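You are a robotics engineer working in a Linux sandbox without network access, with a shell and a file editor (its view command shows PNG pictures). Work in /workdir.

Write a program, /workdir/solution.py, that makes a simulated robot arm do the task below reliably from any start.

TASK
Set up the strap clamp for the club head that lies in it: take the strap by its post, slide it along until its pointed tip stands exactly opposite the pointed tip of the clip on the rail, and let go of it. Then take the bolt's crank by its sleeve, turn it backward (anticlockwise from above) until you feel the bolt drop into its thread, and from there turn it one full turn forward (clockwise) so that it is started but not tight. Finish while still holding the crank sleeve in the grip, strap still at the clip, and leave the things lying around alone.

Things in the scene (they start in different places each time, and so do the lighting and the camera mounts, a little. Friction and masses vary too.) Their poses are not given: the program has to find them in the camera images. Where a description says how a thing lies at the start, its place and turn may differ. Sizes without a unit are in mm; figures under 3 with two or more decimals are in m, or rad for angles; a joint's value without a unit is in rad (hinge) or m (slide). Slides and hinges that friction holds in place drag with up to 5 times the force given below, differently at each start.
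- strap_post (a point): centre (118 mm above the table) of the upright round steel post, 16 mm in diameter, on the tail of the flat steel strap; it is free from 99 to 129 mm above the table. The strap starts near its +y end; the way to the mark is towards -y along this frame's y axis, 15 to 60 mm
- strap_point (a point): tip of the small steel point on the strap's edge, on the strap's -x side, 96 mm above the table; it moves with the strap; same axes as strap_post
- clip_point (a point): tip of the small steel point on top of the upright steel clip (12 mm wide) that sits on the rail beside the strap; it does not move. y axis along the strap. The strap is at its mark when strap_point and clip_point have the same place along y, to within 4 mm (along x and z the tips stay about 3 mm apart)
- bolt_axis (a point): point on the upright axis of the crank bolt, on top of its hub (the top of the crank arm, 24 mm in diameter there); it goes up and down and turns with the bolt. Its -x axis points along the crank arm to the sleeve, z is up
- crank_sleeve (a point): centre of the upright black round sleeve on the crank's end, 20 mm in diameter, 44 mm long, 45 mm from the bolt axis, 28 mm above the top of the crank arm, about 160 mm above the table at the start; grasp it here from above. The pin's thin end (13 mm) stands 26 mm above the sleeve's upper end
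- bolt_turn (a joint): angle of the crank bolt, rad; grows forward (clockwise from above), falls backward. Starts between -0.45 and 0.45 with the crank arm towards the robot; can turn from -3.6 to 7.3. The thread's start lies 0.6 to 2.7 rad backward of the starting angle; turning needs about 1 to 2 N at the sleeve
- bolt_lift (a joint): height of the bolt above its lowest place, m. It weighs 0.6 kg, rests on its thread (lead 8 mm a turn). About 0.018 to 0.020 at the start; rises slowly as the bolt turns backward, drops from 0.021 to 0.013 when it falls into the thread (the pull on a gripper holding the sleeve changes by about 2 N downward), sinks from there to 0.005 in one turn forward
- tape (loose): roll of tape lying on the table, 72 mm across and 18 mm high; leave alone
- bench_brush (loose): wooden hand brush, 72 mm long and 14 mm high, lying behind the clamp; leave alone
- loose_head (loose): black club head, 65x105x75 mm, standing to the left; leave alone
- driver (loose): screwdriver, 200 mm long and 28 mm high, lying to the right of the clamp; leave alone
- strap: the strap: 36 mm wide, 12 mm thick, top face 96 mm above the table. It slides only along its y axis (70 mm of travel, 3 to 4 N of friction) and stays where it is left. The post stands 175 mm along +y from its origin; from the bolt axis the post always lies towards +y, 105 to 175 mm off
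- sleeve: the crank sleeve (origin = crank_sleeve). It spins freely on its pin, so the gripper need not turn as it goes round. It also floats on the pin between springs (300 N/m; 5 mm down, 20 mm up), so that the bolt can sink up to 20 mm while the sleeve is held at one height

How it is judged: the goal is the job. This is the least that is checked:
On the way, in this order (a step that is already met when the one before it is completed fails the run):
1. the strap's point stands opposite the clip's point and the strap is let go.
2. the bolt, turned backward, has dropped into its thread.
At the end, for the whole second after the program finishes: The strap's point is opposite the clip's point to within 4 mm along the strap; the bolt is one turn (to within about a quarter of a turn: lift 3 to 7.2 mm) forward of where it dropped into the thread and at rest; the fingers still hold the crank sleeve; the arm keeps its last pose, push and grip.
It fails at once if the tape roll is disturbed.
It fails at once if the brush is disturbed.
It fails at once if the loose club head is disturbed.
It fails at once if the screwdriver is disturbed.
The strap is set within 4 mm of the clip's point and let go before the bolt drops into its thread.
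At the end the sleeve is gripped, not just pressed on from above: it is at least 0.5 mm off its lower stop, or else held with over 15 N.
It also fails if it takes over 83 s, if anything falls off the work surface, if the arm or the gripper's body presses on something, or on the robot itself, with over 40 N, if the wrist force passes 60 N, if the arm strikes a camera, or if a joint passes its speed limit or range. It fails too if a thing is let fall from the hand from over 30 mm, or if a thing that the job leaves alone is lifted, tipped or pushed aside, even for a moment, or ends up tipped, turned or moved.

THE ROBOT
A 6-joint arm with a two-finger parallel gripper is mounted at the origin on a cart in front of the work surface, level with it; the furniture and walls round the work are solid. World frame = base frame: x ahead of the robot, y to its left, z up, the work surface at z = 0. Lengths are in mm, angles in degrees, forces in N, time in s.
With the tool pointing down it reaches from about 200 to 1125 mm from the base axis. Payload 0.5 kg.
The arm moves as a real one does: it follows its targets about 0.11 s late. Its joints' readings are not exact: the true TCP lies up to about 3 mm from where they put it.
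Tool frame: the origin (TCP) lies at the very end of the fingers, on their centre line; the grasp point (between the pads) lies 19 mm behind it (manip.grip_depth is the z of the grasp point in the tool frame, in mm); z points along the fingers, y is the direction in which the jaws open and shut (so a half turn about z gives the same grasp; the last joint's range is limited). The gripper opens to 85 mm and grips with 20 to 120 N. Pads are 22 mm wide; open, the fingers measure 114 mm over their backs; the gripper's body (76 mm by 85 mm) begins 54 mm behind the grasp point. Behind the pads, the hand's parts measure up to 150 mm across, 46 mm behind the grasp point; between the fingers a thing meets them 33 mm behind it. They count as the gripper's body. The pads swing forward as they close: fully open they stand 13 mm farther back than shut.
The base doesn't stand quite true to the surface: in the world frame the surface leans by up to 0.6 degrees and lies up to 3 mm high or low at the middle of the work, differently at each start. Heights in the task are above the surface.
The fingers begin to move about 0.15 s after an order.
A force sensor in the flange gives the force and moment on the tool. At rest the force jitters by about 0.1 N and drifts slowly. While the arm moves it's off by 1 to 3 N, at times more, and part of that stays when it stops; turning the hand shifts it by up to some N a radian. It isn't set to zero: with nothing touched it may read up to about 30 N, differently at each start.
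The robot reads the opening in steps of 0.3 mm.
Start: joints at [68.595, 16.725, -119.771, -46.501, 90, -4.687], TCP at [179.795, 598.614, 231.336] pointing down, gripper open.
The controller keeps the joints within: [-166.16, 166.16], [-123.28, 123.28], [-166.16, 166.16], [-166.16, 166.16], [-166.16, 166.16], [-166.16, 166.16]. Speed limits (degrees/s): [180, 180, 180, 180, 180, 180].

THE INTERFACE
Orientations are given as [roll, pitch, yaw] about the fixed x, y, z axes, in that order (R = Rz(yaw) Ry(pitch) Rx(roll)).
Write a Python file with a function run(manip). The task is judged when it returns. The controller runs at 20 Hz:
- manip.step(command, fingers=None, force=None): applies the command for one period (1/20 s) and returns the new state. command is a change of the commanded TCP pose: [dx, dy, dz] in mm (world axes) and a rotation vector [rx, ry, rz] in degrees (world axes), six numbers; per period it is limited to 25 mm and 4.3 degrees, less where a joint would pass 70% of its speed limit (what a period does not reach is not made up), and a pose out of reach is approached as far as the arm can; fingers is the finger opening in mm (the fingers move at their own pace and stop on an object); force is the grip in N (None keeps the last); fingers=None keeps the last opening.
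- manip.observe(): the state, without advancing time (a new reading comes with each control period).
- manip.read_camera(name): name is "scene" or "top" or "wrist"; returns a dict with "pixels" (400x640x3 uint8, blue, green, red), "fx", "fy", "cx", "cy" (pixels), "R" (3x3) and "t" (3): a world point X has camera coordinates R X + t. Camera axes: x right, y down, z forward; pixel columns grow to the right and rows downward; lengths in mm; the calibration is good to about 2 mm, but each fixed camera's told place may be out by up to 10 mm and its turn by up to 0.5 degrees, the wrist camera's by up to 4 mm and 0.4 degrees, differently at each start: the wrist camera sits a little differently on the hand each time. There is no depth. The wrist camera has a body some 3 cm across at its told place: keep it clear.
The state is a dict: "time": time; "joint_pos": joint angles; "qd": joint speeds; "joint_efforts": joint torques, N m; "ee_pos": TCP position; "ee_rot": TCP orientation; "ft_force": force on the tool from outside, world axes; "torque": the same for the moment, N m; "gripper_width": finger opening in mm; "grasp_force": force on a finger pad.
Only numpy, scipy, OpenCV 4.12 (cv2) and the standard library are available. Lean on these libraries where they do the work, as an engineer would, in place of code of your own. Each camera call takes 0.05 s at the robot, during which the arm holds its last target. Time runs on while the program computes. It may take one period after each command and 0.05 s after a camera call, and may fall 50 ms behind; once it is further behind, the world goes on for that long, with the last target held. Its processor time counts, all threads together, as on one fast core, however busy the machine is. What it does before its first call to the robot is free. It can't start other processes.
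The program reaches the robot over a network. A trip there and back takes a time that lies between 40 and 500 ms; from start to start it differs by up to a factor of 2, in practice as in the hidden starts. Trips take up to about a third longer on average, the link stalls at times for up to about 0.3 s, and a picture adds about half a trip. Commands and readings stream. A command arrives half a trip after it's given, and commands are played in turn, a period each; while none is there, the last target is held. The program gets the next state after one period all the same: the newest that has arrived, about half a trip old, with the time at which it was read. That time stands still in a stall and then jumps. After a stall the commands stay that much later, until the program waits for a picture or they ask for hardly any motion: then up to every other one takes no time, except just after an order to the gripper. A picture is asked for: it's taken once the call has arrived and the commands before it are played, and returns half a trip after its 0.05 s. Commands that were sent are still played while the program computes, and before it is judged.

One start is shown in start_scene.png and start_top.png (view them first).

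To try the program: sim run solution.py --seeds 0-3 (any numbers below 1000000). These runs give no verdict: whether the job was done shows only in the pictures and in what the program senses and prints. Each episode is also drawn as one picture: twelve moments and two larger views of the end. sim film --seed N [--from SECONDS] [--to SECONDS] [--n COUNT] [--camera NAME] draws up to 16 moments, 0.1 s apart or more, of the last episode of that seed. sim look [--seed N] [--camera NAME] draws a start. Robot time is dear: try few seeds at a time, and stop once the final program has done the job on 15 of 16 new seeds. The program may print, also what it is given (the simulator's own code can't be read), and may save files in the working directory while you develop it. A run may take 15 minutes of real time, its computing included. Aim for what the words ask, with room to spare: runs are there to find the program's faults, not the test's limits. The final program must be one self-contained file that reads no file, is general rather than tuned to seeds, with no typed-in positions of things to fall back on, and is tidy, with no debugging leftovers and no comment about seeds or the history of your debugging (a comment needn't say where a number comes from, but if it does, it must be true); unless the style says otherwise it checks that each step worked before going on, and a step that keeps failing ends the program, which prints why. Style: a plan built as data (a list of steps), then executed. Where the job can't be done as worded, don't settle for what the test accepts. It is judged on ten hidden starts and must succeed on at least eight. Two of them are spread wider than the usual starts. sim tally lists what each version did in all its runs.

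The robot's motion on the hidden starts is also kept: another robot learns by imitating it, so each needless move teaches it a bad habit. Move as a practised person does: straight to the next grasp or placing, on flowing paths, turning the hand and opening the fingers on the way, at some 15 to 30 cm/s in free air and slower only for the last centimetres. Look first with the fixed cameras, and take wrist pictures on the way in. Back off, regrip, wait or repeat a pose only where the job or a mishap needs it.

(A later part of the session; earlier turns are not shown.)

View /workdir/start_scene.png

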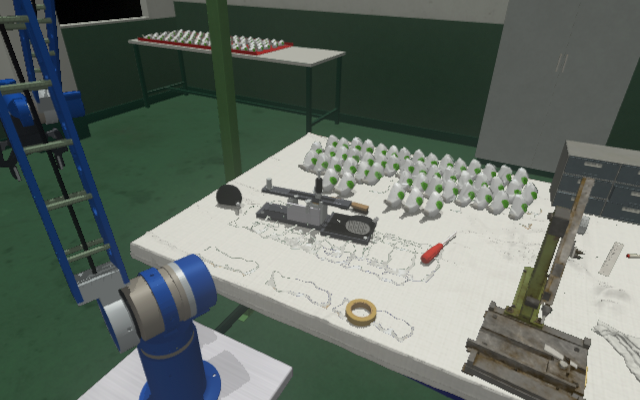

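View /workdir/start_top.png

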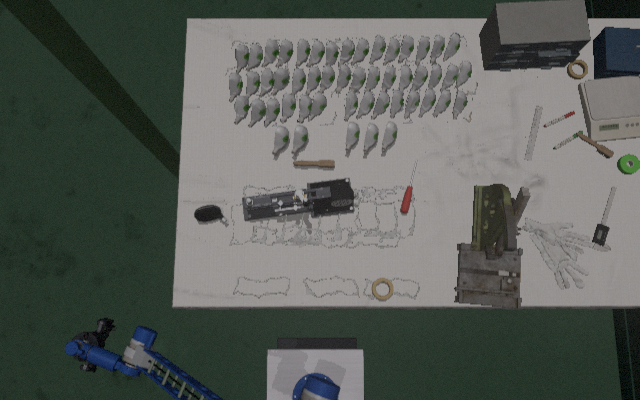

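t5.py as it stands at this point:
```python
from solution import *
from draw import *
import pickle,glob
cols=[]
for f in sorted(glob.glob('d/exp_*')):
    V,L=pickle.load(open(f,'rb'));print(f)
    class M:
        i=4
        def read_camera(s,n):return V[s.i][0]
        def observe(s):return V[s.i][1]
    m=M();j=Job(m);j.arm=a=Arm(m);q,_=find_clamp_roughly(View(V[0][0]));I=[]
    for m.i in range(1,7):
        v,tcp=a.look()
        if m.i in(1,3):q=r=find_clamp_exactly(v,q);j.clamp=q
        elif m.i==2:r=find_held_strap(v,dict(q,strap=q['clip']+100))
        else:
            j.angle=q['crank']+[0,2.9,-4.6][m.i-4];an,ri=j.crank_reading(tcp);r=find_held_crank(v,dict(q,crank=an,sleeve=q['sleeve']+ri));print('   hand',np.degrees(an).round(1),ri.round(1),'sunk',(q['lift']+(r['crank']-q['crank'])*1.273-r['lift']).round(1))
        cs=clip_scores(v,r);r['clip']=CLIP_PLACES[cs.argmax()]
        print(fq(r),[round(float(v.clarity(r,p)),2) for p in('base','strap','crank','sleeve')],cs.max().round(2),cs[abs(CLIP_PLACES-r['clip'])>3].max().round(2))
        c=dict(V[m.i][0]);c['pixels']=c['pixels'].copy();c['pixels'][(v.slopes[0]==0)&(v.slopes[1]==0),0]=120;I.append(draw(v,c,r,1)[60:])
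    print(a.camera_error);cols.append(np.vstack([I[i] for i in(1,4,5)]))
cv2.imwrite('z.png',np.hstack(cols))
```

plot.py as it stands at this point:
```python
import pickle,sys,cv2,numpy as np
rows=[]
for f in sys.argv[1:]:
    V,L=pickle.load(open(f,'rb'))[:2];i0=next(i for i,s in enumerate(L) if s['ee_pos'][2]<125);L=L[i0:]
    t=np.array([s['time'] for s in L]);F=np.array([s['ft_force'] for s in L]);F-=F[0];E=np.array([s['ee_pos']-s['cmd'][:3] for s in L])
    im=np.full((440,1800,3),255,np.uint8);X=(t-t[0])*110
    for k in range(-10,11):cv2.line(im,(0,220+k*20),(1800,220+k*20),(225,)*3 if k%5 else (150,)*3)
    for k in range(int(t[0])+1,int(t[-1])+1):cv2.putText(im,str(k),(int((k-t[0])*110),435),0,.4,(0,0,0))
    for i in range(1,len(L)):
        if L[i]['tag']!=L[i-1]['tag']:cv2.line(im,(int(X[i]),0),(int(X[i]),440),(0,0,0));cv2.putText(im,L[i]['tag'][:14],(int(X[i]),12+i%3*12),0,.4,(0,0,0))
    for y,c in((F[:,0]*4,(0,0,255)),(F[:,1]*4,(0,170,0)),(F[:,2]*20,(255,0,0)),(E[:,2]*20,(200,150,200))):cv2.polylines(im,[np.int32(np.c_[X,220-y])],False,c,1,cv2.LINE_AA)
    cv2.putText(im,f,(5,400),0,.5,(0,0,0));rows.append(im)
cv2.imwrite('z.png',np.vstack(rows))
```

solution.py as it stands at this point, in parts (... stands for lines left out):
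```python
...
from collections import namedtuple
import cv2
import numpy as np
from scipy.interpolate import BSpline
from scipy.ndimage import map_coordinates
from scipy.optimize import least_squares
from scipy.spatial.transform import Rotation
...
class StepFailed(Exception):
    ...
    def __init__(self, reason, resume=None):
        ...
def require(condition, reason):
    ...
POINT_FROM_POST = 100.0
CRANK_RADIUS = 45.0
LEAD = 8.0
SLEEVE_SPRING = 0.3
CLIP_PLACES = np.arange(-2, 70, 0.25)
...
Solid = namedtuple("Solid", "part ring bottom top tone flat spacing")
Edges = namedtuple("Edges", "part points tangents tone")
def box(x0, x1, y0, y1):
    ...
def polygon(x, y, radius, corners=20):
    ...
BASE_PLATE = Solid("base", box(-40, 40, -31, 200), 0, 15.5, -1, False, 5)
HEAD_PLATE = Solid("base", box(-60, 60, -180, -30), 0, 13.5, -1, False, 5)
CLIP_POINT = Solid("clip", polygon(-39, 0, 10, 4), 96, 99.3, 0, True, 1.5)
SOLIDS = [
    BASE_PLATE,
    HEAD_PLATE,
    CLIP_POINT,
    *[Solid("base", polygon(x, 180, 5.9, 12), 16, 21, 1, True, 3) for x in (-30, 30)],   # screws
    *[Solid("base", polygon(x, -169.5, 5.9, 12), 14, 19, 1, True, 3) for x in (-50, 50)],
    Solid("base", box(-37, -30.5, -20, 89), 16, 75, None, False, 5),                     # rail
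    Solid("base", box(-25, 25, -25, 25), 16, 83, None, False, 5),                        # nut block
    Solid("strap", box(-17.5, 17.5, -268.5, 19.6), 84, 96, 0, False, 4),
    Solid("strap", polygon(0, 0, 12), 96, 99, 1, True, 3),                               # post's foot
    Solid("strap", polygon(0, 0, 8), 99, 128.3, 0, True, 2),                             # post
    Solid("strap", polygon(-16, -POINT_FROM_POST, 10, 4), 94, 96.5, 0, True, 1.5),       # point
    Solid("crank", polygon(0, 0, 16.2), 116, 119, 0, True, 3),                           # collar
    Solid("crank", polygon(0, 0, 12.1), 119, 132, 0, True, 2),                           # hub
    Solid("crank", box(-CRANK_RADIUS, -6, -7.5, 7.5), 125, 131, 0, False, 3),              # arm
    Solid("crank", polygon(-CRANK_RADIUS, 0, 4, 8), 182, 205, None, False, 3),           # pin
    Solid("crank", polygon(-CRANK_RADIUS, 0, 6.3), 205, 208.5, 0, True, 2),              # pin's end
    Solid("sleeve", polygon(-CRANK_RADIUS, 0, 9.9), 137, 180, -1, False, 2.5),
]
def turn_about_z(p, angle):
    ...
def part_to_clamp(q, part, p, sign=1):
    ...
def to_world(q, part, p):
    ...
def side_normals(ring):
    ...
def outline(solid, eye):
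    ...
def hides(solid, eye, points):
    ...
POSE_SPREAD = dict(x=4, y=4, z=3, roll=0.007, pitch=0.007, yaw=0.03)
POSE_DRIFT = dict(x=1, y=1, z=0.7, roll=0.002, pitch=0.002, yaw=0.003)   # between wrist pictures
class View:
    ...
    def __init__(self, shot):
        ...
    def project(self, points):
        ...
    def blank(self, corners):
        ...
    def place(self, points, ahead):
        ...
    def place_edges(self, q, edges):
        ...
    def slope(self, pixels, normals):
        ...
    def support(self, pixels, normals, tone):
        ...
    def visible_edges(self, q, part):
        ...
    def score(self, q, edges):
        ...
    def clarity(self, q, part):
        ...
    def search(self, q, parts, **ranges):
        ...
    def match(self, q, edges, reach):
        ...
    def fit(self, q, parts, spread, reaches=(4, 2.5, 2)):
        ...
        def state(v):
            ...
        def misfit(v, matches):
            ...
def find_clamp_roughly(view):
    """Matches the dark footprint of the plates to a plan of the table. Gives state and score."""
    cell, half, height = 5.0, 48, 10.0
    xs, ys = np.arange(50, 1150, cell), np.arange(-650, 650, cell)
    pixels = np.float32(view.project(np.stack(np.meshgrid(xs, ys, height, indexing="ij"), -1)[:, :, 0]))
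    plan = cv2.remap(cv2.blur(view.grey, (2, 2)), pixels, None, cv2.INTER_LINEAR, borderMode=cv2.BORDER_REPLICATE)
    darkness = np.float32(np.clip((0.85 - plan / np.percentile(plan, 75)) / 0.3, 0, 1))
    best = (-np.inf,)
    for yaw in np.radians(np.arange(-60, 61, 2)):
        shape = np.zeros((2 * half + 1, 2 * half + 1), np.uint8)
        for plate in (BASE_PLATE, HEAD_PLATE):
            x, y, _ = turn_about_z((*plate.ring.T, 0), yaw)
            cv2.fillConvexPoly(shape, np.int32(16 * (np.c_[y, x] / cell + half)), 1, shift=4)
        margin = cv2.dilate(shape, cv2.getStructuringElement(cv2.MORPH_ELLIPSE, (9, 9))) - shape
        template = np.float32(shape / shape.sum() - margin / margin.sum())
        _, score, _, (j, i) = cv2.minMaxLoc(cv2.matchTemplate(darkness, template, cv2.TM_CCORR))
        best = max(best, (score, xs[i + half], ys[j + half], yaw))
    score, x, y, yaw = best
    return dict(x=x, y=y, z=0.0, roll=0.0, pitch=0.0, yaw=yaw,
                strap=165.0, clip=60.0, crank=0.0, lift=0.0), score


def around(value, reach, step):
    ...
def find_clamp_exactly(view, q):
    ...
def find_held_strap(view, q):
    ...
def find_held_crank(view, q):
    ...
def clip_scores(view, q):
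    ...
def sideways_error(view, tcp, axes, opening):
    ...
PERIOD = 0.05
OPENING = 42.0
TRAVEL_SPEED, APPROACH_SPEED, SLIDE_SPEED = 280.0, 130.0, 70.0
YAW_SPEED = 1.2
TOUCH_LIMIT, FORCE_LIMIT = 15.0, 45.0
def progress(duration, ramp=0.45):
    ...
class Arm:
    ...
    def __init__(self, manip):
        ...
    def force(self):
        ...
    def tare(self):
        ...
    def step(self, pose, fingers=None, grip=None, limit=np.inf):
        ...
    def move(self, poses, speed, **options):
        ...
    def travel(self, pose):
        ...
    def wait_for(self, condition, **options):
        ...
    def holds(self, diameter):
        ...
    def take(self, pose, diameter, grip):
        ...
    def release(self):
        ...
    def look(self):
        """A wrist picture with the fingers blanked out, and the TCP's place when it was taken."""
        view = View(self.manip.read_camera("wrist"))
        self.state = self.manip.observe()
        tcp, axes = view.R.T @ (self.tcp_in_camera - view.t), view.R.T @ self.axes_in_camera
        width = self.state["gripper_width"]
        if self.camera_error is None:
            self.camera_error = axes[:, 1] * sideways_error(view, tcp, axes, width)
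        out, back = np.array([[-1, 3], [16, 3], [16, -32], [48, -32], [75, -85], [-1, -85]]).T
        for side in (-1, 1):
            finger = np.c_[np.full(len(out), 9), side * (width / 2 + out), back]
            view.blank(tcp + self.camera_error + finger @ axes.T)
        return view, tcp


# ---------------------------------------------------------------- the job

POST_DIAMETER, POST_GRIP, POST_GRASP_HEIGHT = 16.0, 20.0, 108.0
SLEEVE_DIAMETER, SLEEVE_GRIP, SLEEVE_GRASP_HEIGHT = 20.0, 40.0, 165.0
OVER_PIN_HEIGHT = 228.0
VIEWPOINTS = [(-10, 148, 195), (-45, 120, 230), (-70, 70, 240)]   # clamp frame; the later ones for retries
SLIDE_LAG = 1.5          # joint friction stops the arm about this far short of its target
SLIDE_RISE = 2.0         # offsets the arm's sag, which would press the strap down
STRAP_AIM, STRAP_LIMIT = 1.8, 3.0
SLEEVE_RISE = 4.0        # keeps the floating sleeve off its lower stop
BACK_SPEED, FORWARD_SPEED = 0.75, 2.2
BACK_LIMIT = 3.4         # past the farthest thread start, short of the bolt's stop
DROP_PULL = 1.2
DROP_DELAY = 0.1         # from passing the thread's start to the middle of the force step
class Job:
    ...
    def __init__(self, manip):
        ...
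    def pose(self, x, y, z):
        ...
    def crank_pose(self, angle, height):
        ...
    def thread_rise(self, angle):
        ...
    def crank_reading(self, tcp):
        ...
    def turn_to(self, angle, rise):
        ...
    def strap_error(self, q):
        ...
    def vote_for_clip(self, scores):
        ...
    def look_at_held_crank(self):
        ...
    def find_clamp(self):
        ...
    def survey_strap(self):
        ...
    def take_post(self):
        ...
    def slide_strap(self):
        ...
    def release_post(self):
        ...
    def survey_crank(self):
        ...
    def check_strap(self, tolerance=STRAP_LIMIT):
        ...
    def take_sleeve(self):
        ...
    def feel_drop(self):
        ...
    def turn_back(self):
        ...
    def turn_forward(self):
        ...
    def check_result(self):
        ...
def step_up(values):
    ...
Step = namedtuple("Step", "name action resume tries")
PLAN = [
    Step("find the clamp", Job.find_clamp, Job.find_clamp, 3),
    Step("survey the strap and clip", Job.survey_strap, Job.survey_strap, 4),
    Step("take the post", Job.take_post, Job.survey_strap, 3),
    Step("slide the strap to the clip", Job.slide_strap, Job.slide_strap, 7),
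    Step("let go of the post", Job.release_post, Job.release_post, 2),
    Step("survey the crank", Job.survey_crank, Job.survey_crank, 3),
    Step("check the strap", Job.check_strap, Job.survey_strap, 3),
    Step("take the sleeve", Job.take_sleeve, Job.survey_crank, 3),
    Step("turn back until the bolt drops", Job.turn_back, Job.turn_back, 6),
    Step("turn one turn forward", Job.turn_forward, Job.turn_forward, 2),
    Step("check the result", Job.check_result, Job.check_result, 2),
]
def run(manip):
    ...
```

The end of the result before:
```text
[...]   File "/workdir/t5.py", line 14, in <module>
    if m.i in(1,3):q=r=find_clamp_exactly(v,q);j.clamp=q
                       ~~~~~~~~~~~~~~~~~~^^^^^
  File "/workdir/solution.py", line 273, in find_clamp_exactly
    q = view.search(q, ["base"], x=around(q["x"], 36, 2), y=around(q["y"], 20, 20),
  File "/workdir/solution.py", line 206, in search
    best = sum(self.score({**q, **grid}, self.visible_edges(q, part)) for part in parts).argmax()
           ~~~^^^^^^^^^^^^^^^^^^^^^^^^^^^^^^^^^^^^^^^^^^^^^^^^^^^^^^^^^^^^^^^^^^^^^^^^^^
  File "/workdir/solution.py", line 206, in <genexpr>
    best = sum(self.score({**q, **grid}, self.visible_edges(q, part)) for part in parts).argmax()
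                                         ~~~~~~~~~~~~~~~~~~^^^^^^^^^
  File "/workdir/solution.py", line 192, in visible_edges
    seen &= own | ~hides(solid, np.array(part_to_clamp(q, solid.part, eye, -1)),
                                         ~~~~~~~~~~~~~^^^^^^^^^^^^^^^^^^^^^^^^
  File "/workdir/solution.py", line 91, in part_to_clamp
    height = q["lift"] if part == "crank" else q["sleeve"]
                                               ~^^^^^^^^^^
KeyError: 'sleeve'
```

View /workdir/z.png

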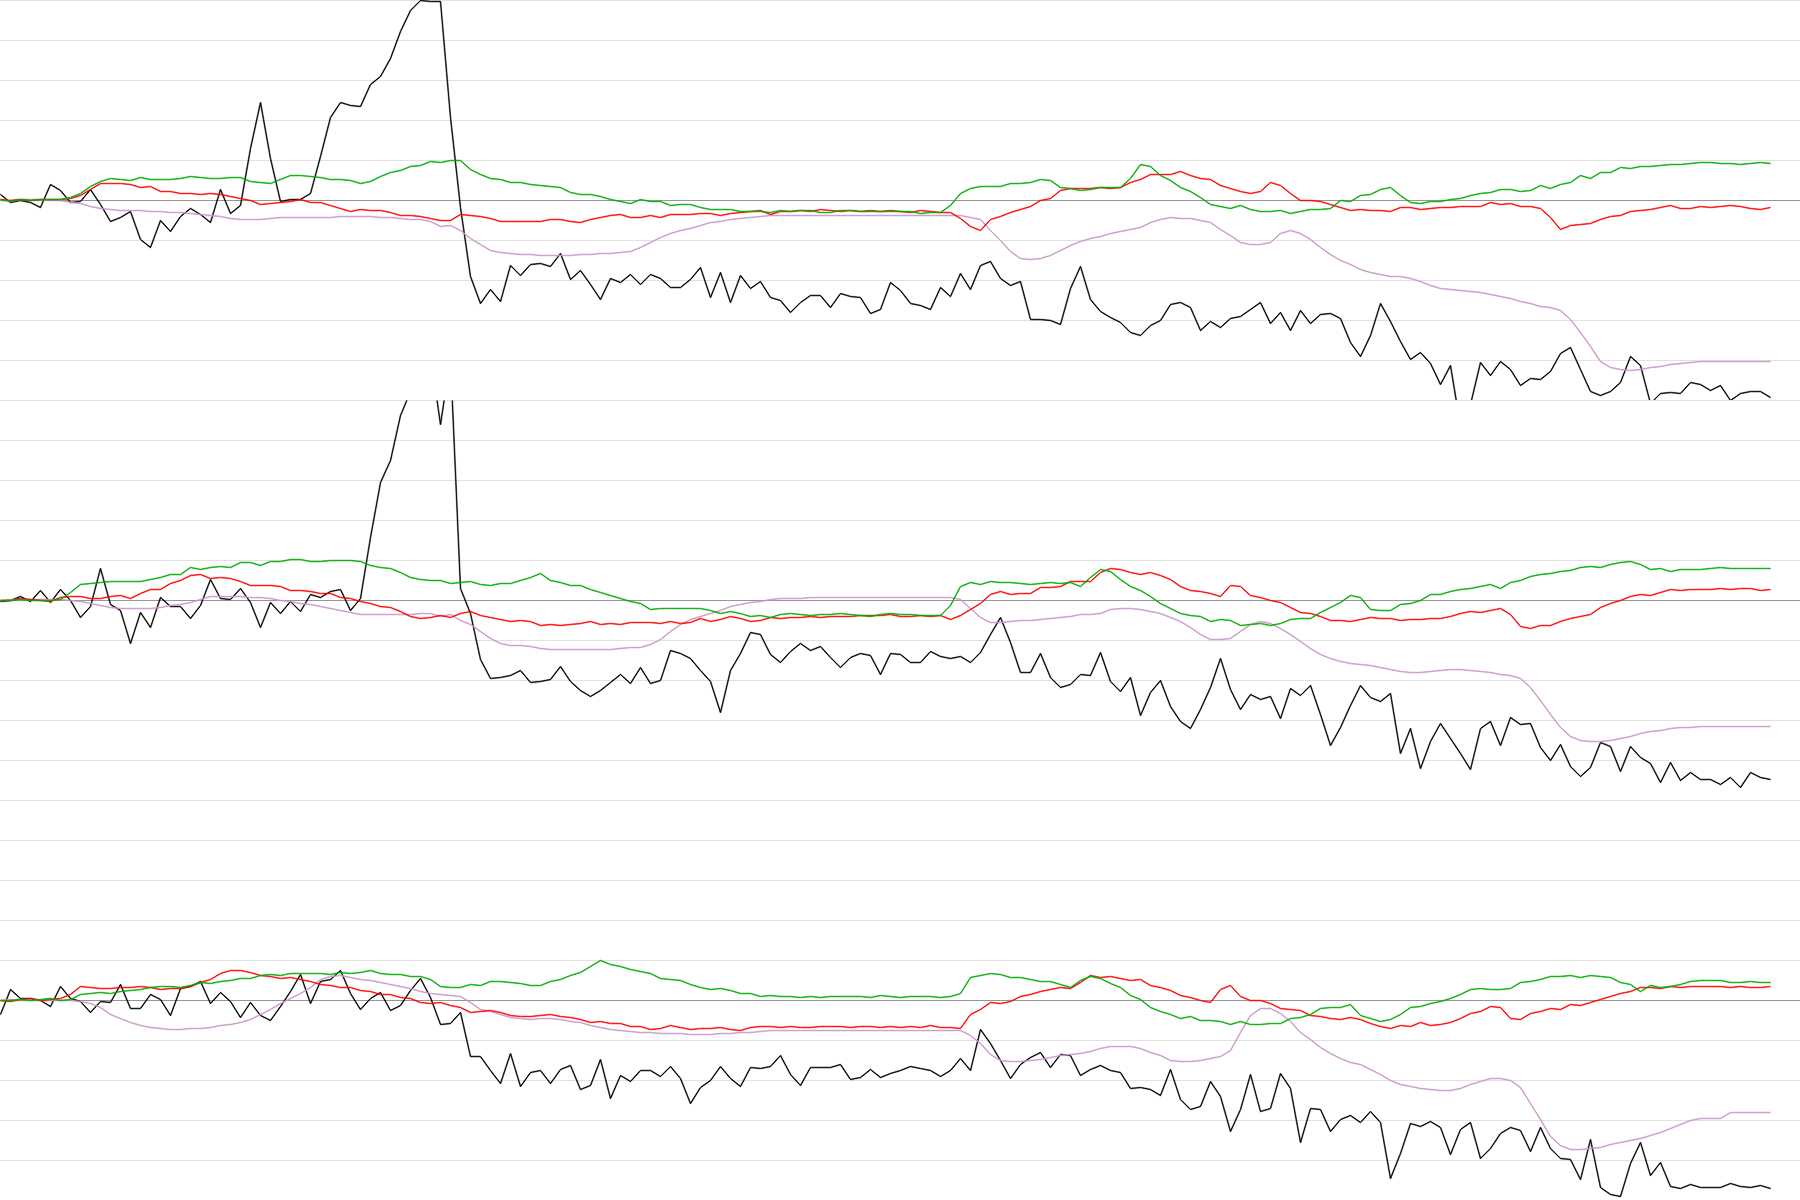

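```bash
cd /workdir; sed -i 's/lift=0.0), score/lift=0.0, sleeve=0.0), score/; s/\[\[-1, 3\], \[16, 3\], \[16, -32\], \[48, -32\], \[75, -85\], \[-1, -85\]\]/[[-1, 1], [14, 1], [14, -39], [33, -39], [57, -88], [-1, -88]]/' solution.py; python3 t5.py
```

View /workdir/z.png

```text
d/exp_445_105.pkl
x=451.32 y=91.42 z=-1.06 roll=-0.03 pitch=0.55 yaw=15.73 strap=172.23 clip=15.75 crank=7.65 lift=1.82 sleeve=1.21 [0.81, 0.53, 0.58, 0.78] 0.71 0.16
x=451.31 y=91.11 z=-0.62 roll=-0.06 pitch=0.81 yaw=15.73 strap=115.64 clip=15.50 crank=7.65 lift=1.82 sleeve=1.21 [0.84, 0.5, 0.53, 0.32] 0.53 0.17
x=450.18 y=91.97 z=-0.57 roll=0.28 pitch=0.80 yaw=15.69 strap=116.36 clip=16.50 crank=4.92 lift=0.52 sleeve=1.05 [0.84, 0.54, 0.56, 0.8] 0.53 0.23
   hand 8.5 1.6 sunk -0.6
x=450.51 y=91.76 z=-0.32 roll=0.28 pitch=0.88 yaw=15.67 strap=116.18 clip=15.75 crank=7.73 lift=1.21 sleeve=3.29 [0.85, 0.61, 0.56, 0.26] 0.59 0.17
   hand 167.5 0.4 sunk 7.8
x=450.06 y=91.10 z=-0.03 roll=0.20 pitch=0.92 yaw=15.72 strap=115.84 clip=-0.50 crank=167.79 lift=-3.68 sleeve=2.31 [0.76, 0.43, 0.22, 0.23] 0.21 0.12
   hand -255.4 -11.9 sunk 8.8
x=450.10 y=91.41 z=0.29 roll=0.20 pitch=0.99 yaw=15.70 strap=115.79 clip=15.75 crank=-255.47 lift=-14.11 sleeve=-12.16 [0.83, 0.61, 0.39, 0.36] 0.15 0.11
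[-6.81429328e-01  2.30122827e+00  1.58456392e-03]
d/exp_455_65.pkl
x=456.81 y=77.83 z=-4.34 roll=0.18 pitch=-0.40 yaw=2.98 strap=170.51 clip=18.50 crank=-5.41 lift=1.65 sleeve=-0.60 [0.83, 0.57, 0.59, 0.79] 0.63 0.19
x=456.81 y=77.22 z=-3.93 roll=0.17 pitch=-0.11 yaw=2.90 strap=121.03 clip=18.25 crank=-5.41 lift=1.65 sleeve=-0.60 [0.82, 0.48, 0.59, 0.04] 0.48 0.15
x=456.10 y=78.48 z=-3.85 roll=0.33 pitch=-0.25 yaw=2.99 strap=121.08 clip=18.75 crank=-7.75 lift=0.66 sleeve=-0.90 [0.83, 0.56, 0.42, 0.83] 0.38 0.2
   hand -5.7 0.9 sunk -0.1
x=456.39 y=78.13 z=-3.62 roll=0.29 pitch=-0.29 yaw=2.98 strap=121.13 clip=18.75 crank=-6.47 lift=0.84 sleeve=-2.00 [0.82, 0.6, 0.47, 0.39] 0.46 0.13
   hand 155.6 1.1 sunk 8.1
x=456.03 y=77.96 z=-3.07 roll=0.25 pitch=-0.16 yaw=3.02 strap=120.86 clip=-2.00 crank=154.95 lift=-3.81 sleeve=2.52 [0.68, 0.55, 0.17, 0.2] 0.03 0.0
   hand -263.7 -9.6 sunk 9.0
x=456.19 y=78.07 z=-3.13 roll=0.37 pitch=-0.12 yaw=2.99 strap=120.87 clip=19.00 crank=-264.60 lift=-14.09 sleeve=-10.06 [0.76, 0.56, 0.37, 0.34] 0.49 0.15
[ 0.01768552 -0.39960702 -0.00120516]
d/exp_630_5.pkl
x=614.30 y=2.09 z=-2.27 roll=-0.22 pitch=0.10 yaw=-14.00 strap=159.83 clip=34.25 crank=-6.85 lift=1.88 sleeve=1.67 [0.7, 0.58, 0.51, 0.8] 0.45 0.22
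x=614.28 y=2.39 z=-2.34 roll=-0.18 pitch=0.15 yaw=-13.95 strap=136.33 clip=34.25 crank=-6.85 lift=1.88 sleeve=1.67 [0.75, 0.54, 0.46, 0.32] 0.39 0.19
x=613.67 y=2.62 z=-3.05 roll=0.16 pitch=0.15 yaw=-14.06 strap=136.74 clip=35.00 crank=-9.14 lift=0.20 sleeve=2.48 [0.78, 0.57, 0.56, 0.81] 0.44 0.18
   hand -7.8 1.0 sunk -0.8
x=613.88 y=2.82 z=-3.01 roll=0.14 pitch=0.27 yaw=-14.08 strap=136.63 clip=35.25 crank=-7.73 lift=1.00 sleeve=4.47 [0.81, 0.62, 0.58, 0.33] 0.57 0.18
   hand 145.9 -1.6 sunk 7.4
x=613.59 y=2.86 z=-2.87 roll=0.20 pitch=0.27 yaw=-14.00 strap=136.67 clip=69.75 crank=144.35 lift=-3.82 sleeve=1.42 [0.7, 0.6, 0.28, 0.28] 0.03 0.0
   hand -270.3 -8.4 sunk 7.3
x=613.96 y=2.84 z=-2.98 roll=0.23 pitch=0.27 yaw=-13.98 strap=136.71 clip=34.50 crank=-270.61 lift=-12.90 sleeve=-5.01 [0.73, 0.66, 0.53, 0.29] 0.57 0.23
[-0.18708267 -0.77781458 -0.00213284]
```

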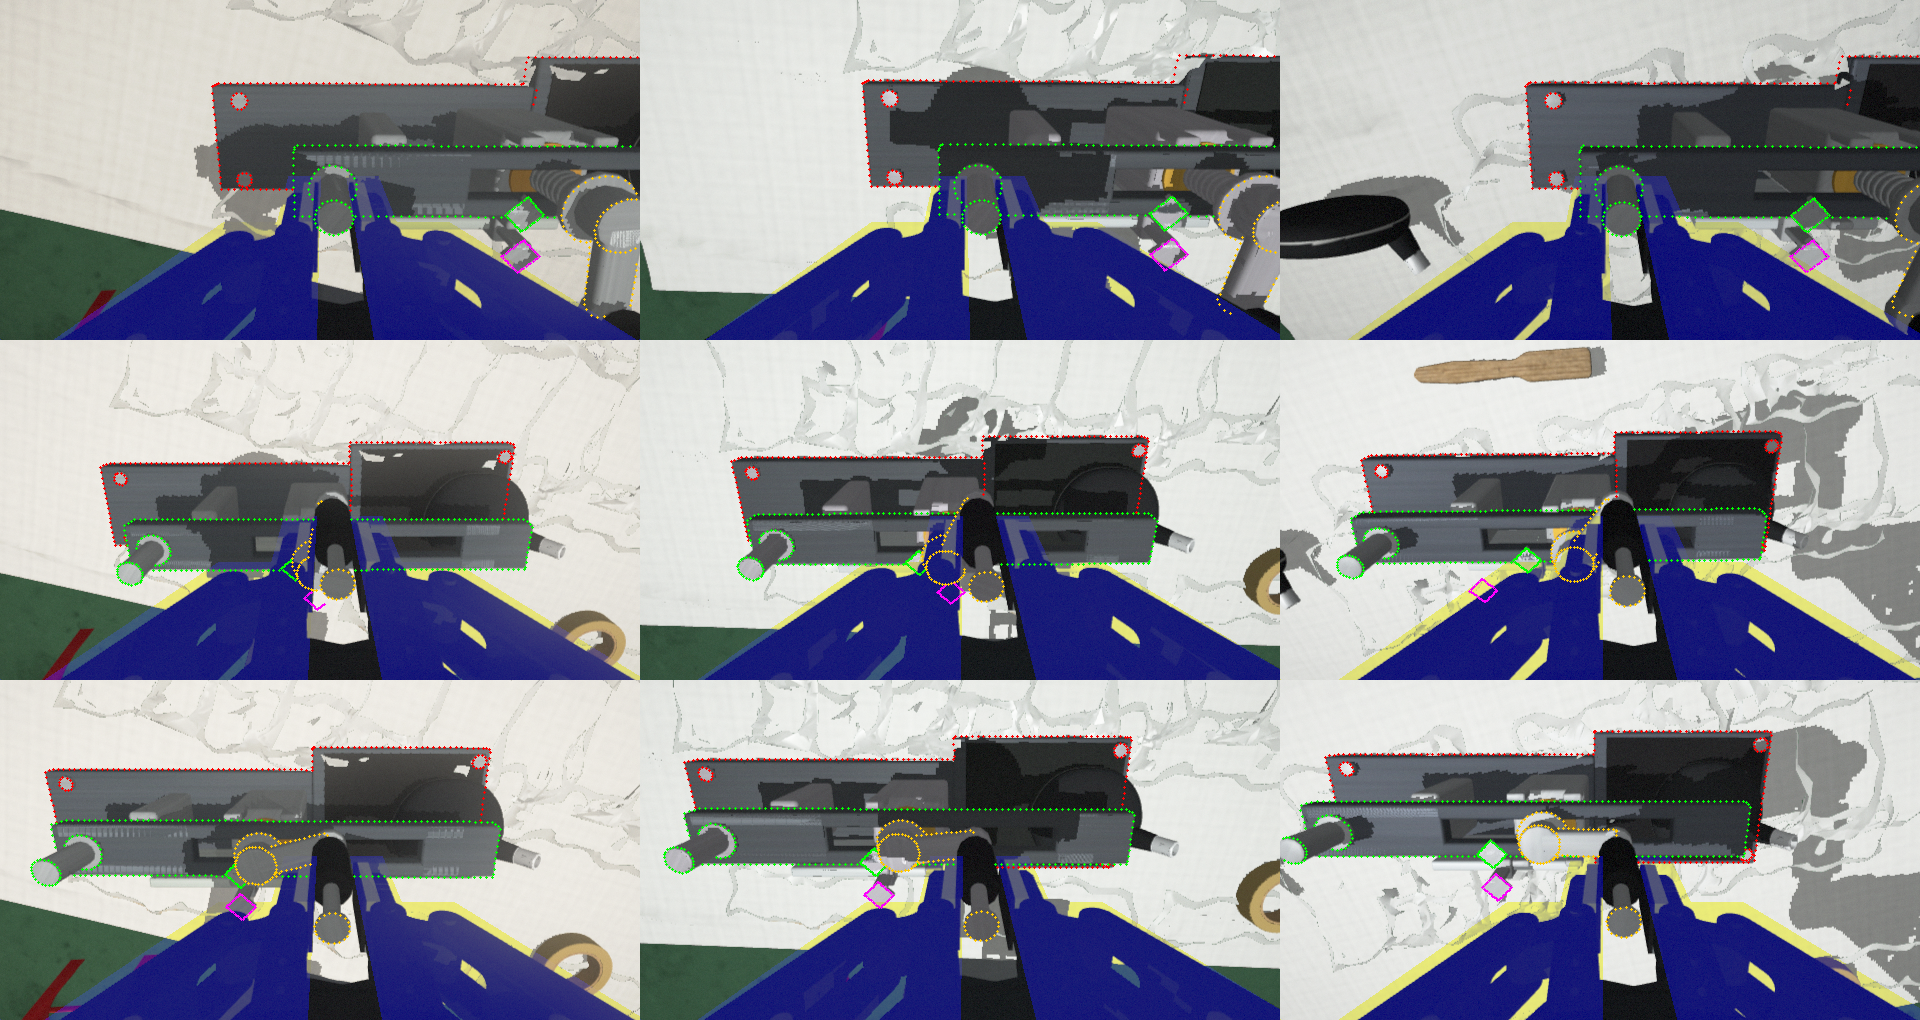

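```bash
cd /workdir; sed -i 's/^SLIDE_LAG = 1.5/SLIDE_LAG = 3.5/' solution.py
cat > dbg.py <<'E'

import pickle
_run=run;_tag=[''];_Q=[]
def _w(st):
    def f(j):
        _tag[0]=st.action.__name__;_J[:]=[j];st.action(j)
    return f
_J=[]
class _Act:
    def __init__(s,st):s.a=st.action;s.f=_w(st)
    def __call__(s,j):s.f(j)
    def __eq__(s,o):return o is s.a
PLAN=[st._replace(action=_Act(st)) for st in PLAN]
def _rec(f):
    def g(v,q,*a):r=f(v,q,*a);_Q.append((f.__name__,dict(r)));return r
    return g
find_clamp_exactly,find_held_strap,find_held_crank=map(_rec,(find_clamp_exactly,find_held_strap,find_held_crank))
def run(m):
    V=[];L=[];_Q.clear()
    class M:
        def observe(s):return m.observe()
        def read_camera(s,n):c=m.read_camera(n);V.append((c,m.observe()));return c
        def step(s,c,f=None,F=None):
            r=m.step(c,f,F);L.append(dict(r,cmd=_J[0].arm.target.copy(),tag=_tag[0]));return r
    try:_run(M())
    finally:
        j=_J[0];name=f"d/r_{j.clamp['x']:.0f}_{j.clamp['y']:.0f}.pkl"
        pickle.dump((V,L,_Q,j.pulls,j.drop_angle,j.clamp),open(name,'wb'))
        print(name,f"yaw {np.degrees(j.clamp['yaw']):.0f} lat {V[1][1]['time']-V[0][1]['time']:.2f} clip {j.clamp['clip']} straperr",[round(float(q['strap']-100-j.clamp['clip']),1) for n,q in _Q],'lift',[round(float(q['lift']),1) for n,q in _Q[-3:]],f"start {j.grasp_angle:.2f} drop+ {j.drop_angle-j.grasp_angle:.2f} over {_Q[-2][1]['crank']-j.drop_angle:.2f} top {j.grasp_lift+j.thread_rise(j.drop_angle):.1f}")
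E
cat > pp.py <<'E'
import pickle,sys,cv2,numpy as np
R=[]
for f in sys.argv[1:]:
    V,L,Q,P,d,q=pickle.load(open(f,'rb'));a,p=np.array(list(P.values())).T;im=np.full((240,450,3),255,np.uint8)
    for k in range(-4,5):cv2.line(im,(0,120+k*30),(450,120+k*30),(225,)*3 if k else (150,)*3)
    cv2.polylines(im,[np.int32(np.c_[(a-a[0])*120+5,120-p*30])],False,(0,0,0),1,cv2.LINE_AA)
    if d:x=int((d-a[0])*120+5);cv2.line(im,(x,0),(x,240),(0,0,255))
    cv2.putText(im,f,(5,15),0,.5,(0,0,0));R.append(im)
while len(R)%4:R.append(R[0]*0)
cv2.imwrite('z2.png',np.vstack([np.hstack(R[i:i+4]) for i in range(0,len(R),4)]))
E
cat solution.py dbg.py > dev.py; sim run dev.py --seeds 4-7; python3 plot.py $(ls -tr d/r_*); python3 pp.py $(ls -tr d/r_*)
```

View /workdir/z.png

View /workdir/z2.png

```text
seed 4: ran (18.48 s, 0.55 s of it while the program computed)
  peaks (forces smoothed over 0.04 s; joint_speed as a share of its limit): {'wrist_N': 11.55, 'joint_speed': 0.18}
  printed:
    Trying again to slide the strap to the clip: the strap's point is +3.4 mm from the clip's.
    Done: strap -0.8 mm from the clip, bolt 0.99 turns past the drop.
    d/r_525_67.pkl yaw -14 lat 0.28 clip 31.75 straperr [29.2, 3.4, -0.0, -0.4, -0.9, -0.8] lift [0.5, -4.9, -12.6] start -0.39 drop+ 1.78 over 0.39 top 2.7
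seed 5: ran (17.74 s, 0.56 s of it while the program computed)
  peaks (forces smoothed over 0.04 s; joint_speed as a share of its limit): {'wrist_N': 11.37, 'joint_speed': 0.16}
  printed:
    Trying again to slide the strap to the clip: the strap's point is +3.3 mm from the clip's.
    Done: strap -0.3 mm from the clip, bolt 0.98 turns past the drop.
    d/r_632_30.pkl yaw -7 lat 0.26 clip 44.75 straperr [24.1, 3.3, -0.4, -0.0, -0.3, -0.3] lift [0.6, -4.9, -12.7] start -0.00 drop+ 1.30 over 0.29 top 2.2
seed 6: ran (18.05 s, 0.65 s of it while the program computed)
  peaks (forces smoothed over 0.04 s; joint_speed as a share of its limit): {'wrist_N': 19.34, 'joint_speed': 0.19}
  printed:
    Trying again to slide the strap to the clip: the strap's point is +4.7 mm from the clip's.
    Done: strap -0.9 mm from the clip, bolt 1.00 turns past the drop.
    d/r_526_-38.pkl yaw -4 lat 0.26 clip 19.0 straperr [55.1, 4.4, -0.4, -0.7, -1.1, -0.9] lift [1.9, -5.4, -13.4] start 0.26 drop+ 1.31 over 0.27 top 3.6
seed 7: ran (18.98 s, 0.53 s of it while the program computed)
  peaks (forces smoothed over 0.04 s; joint_speed as a share of its limit): {'wrist_N': 12.26, 'joint_speed': 0.21}
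  printed:
    Done: strap +0.4 mm from the clip, bolt 0.99 turns past the drop.
    d/r_483_-3.pkl yaw -9 lat 0.26 clip 28.75 straperr [31.0, 0.9, 0.8, 0.4, 0.4] lift [-1.0, -5.5, -13.8] start -0.26 drop+ 2.39 over 0.46 top 2.1
seed 4 drawn, picture: /workdir/pics/film_9_4.png
seed 5 drawn, picture: /workdir/pics/film_9_5.png
seed 6 drawn, picture: /workdir/pics/film_9_6.png
seed 7 drawn, picture: /workdir/pics/film_9_7.png
4 run
```

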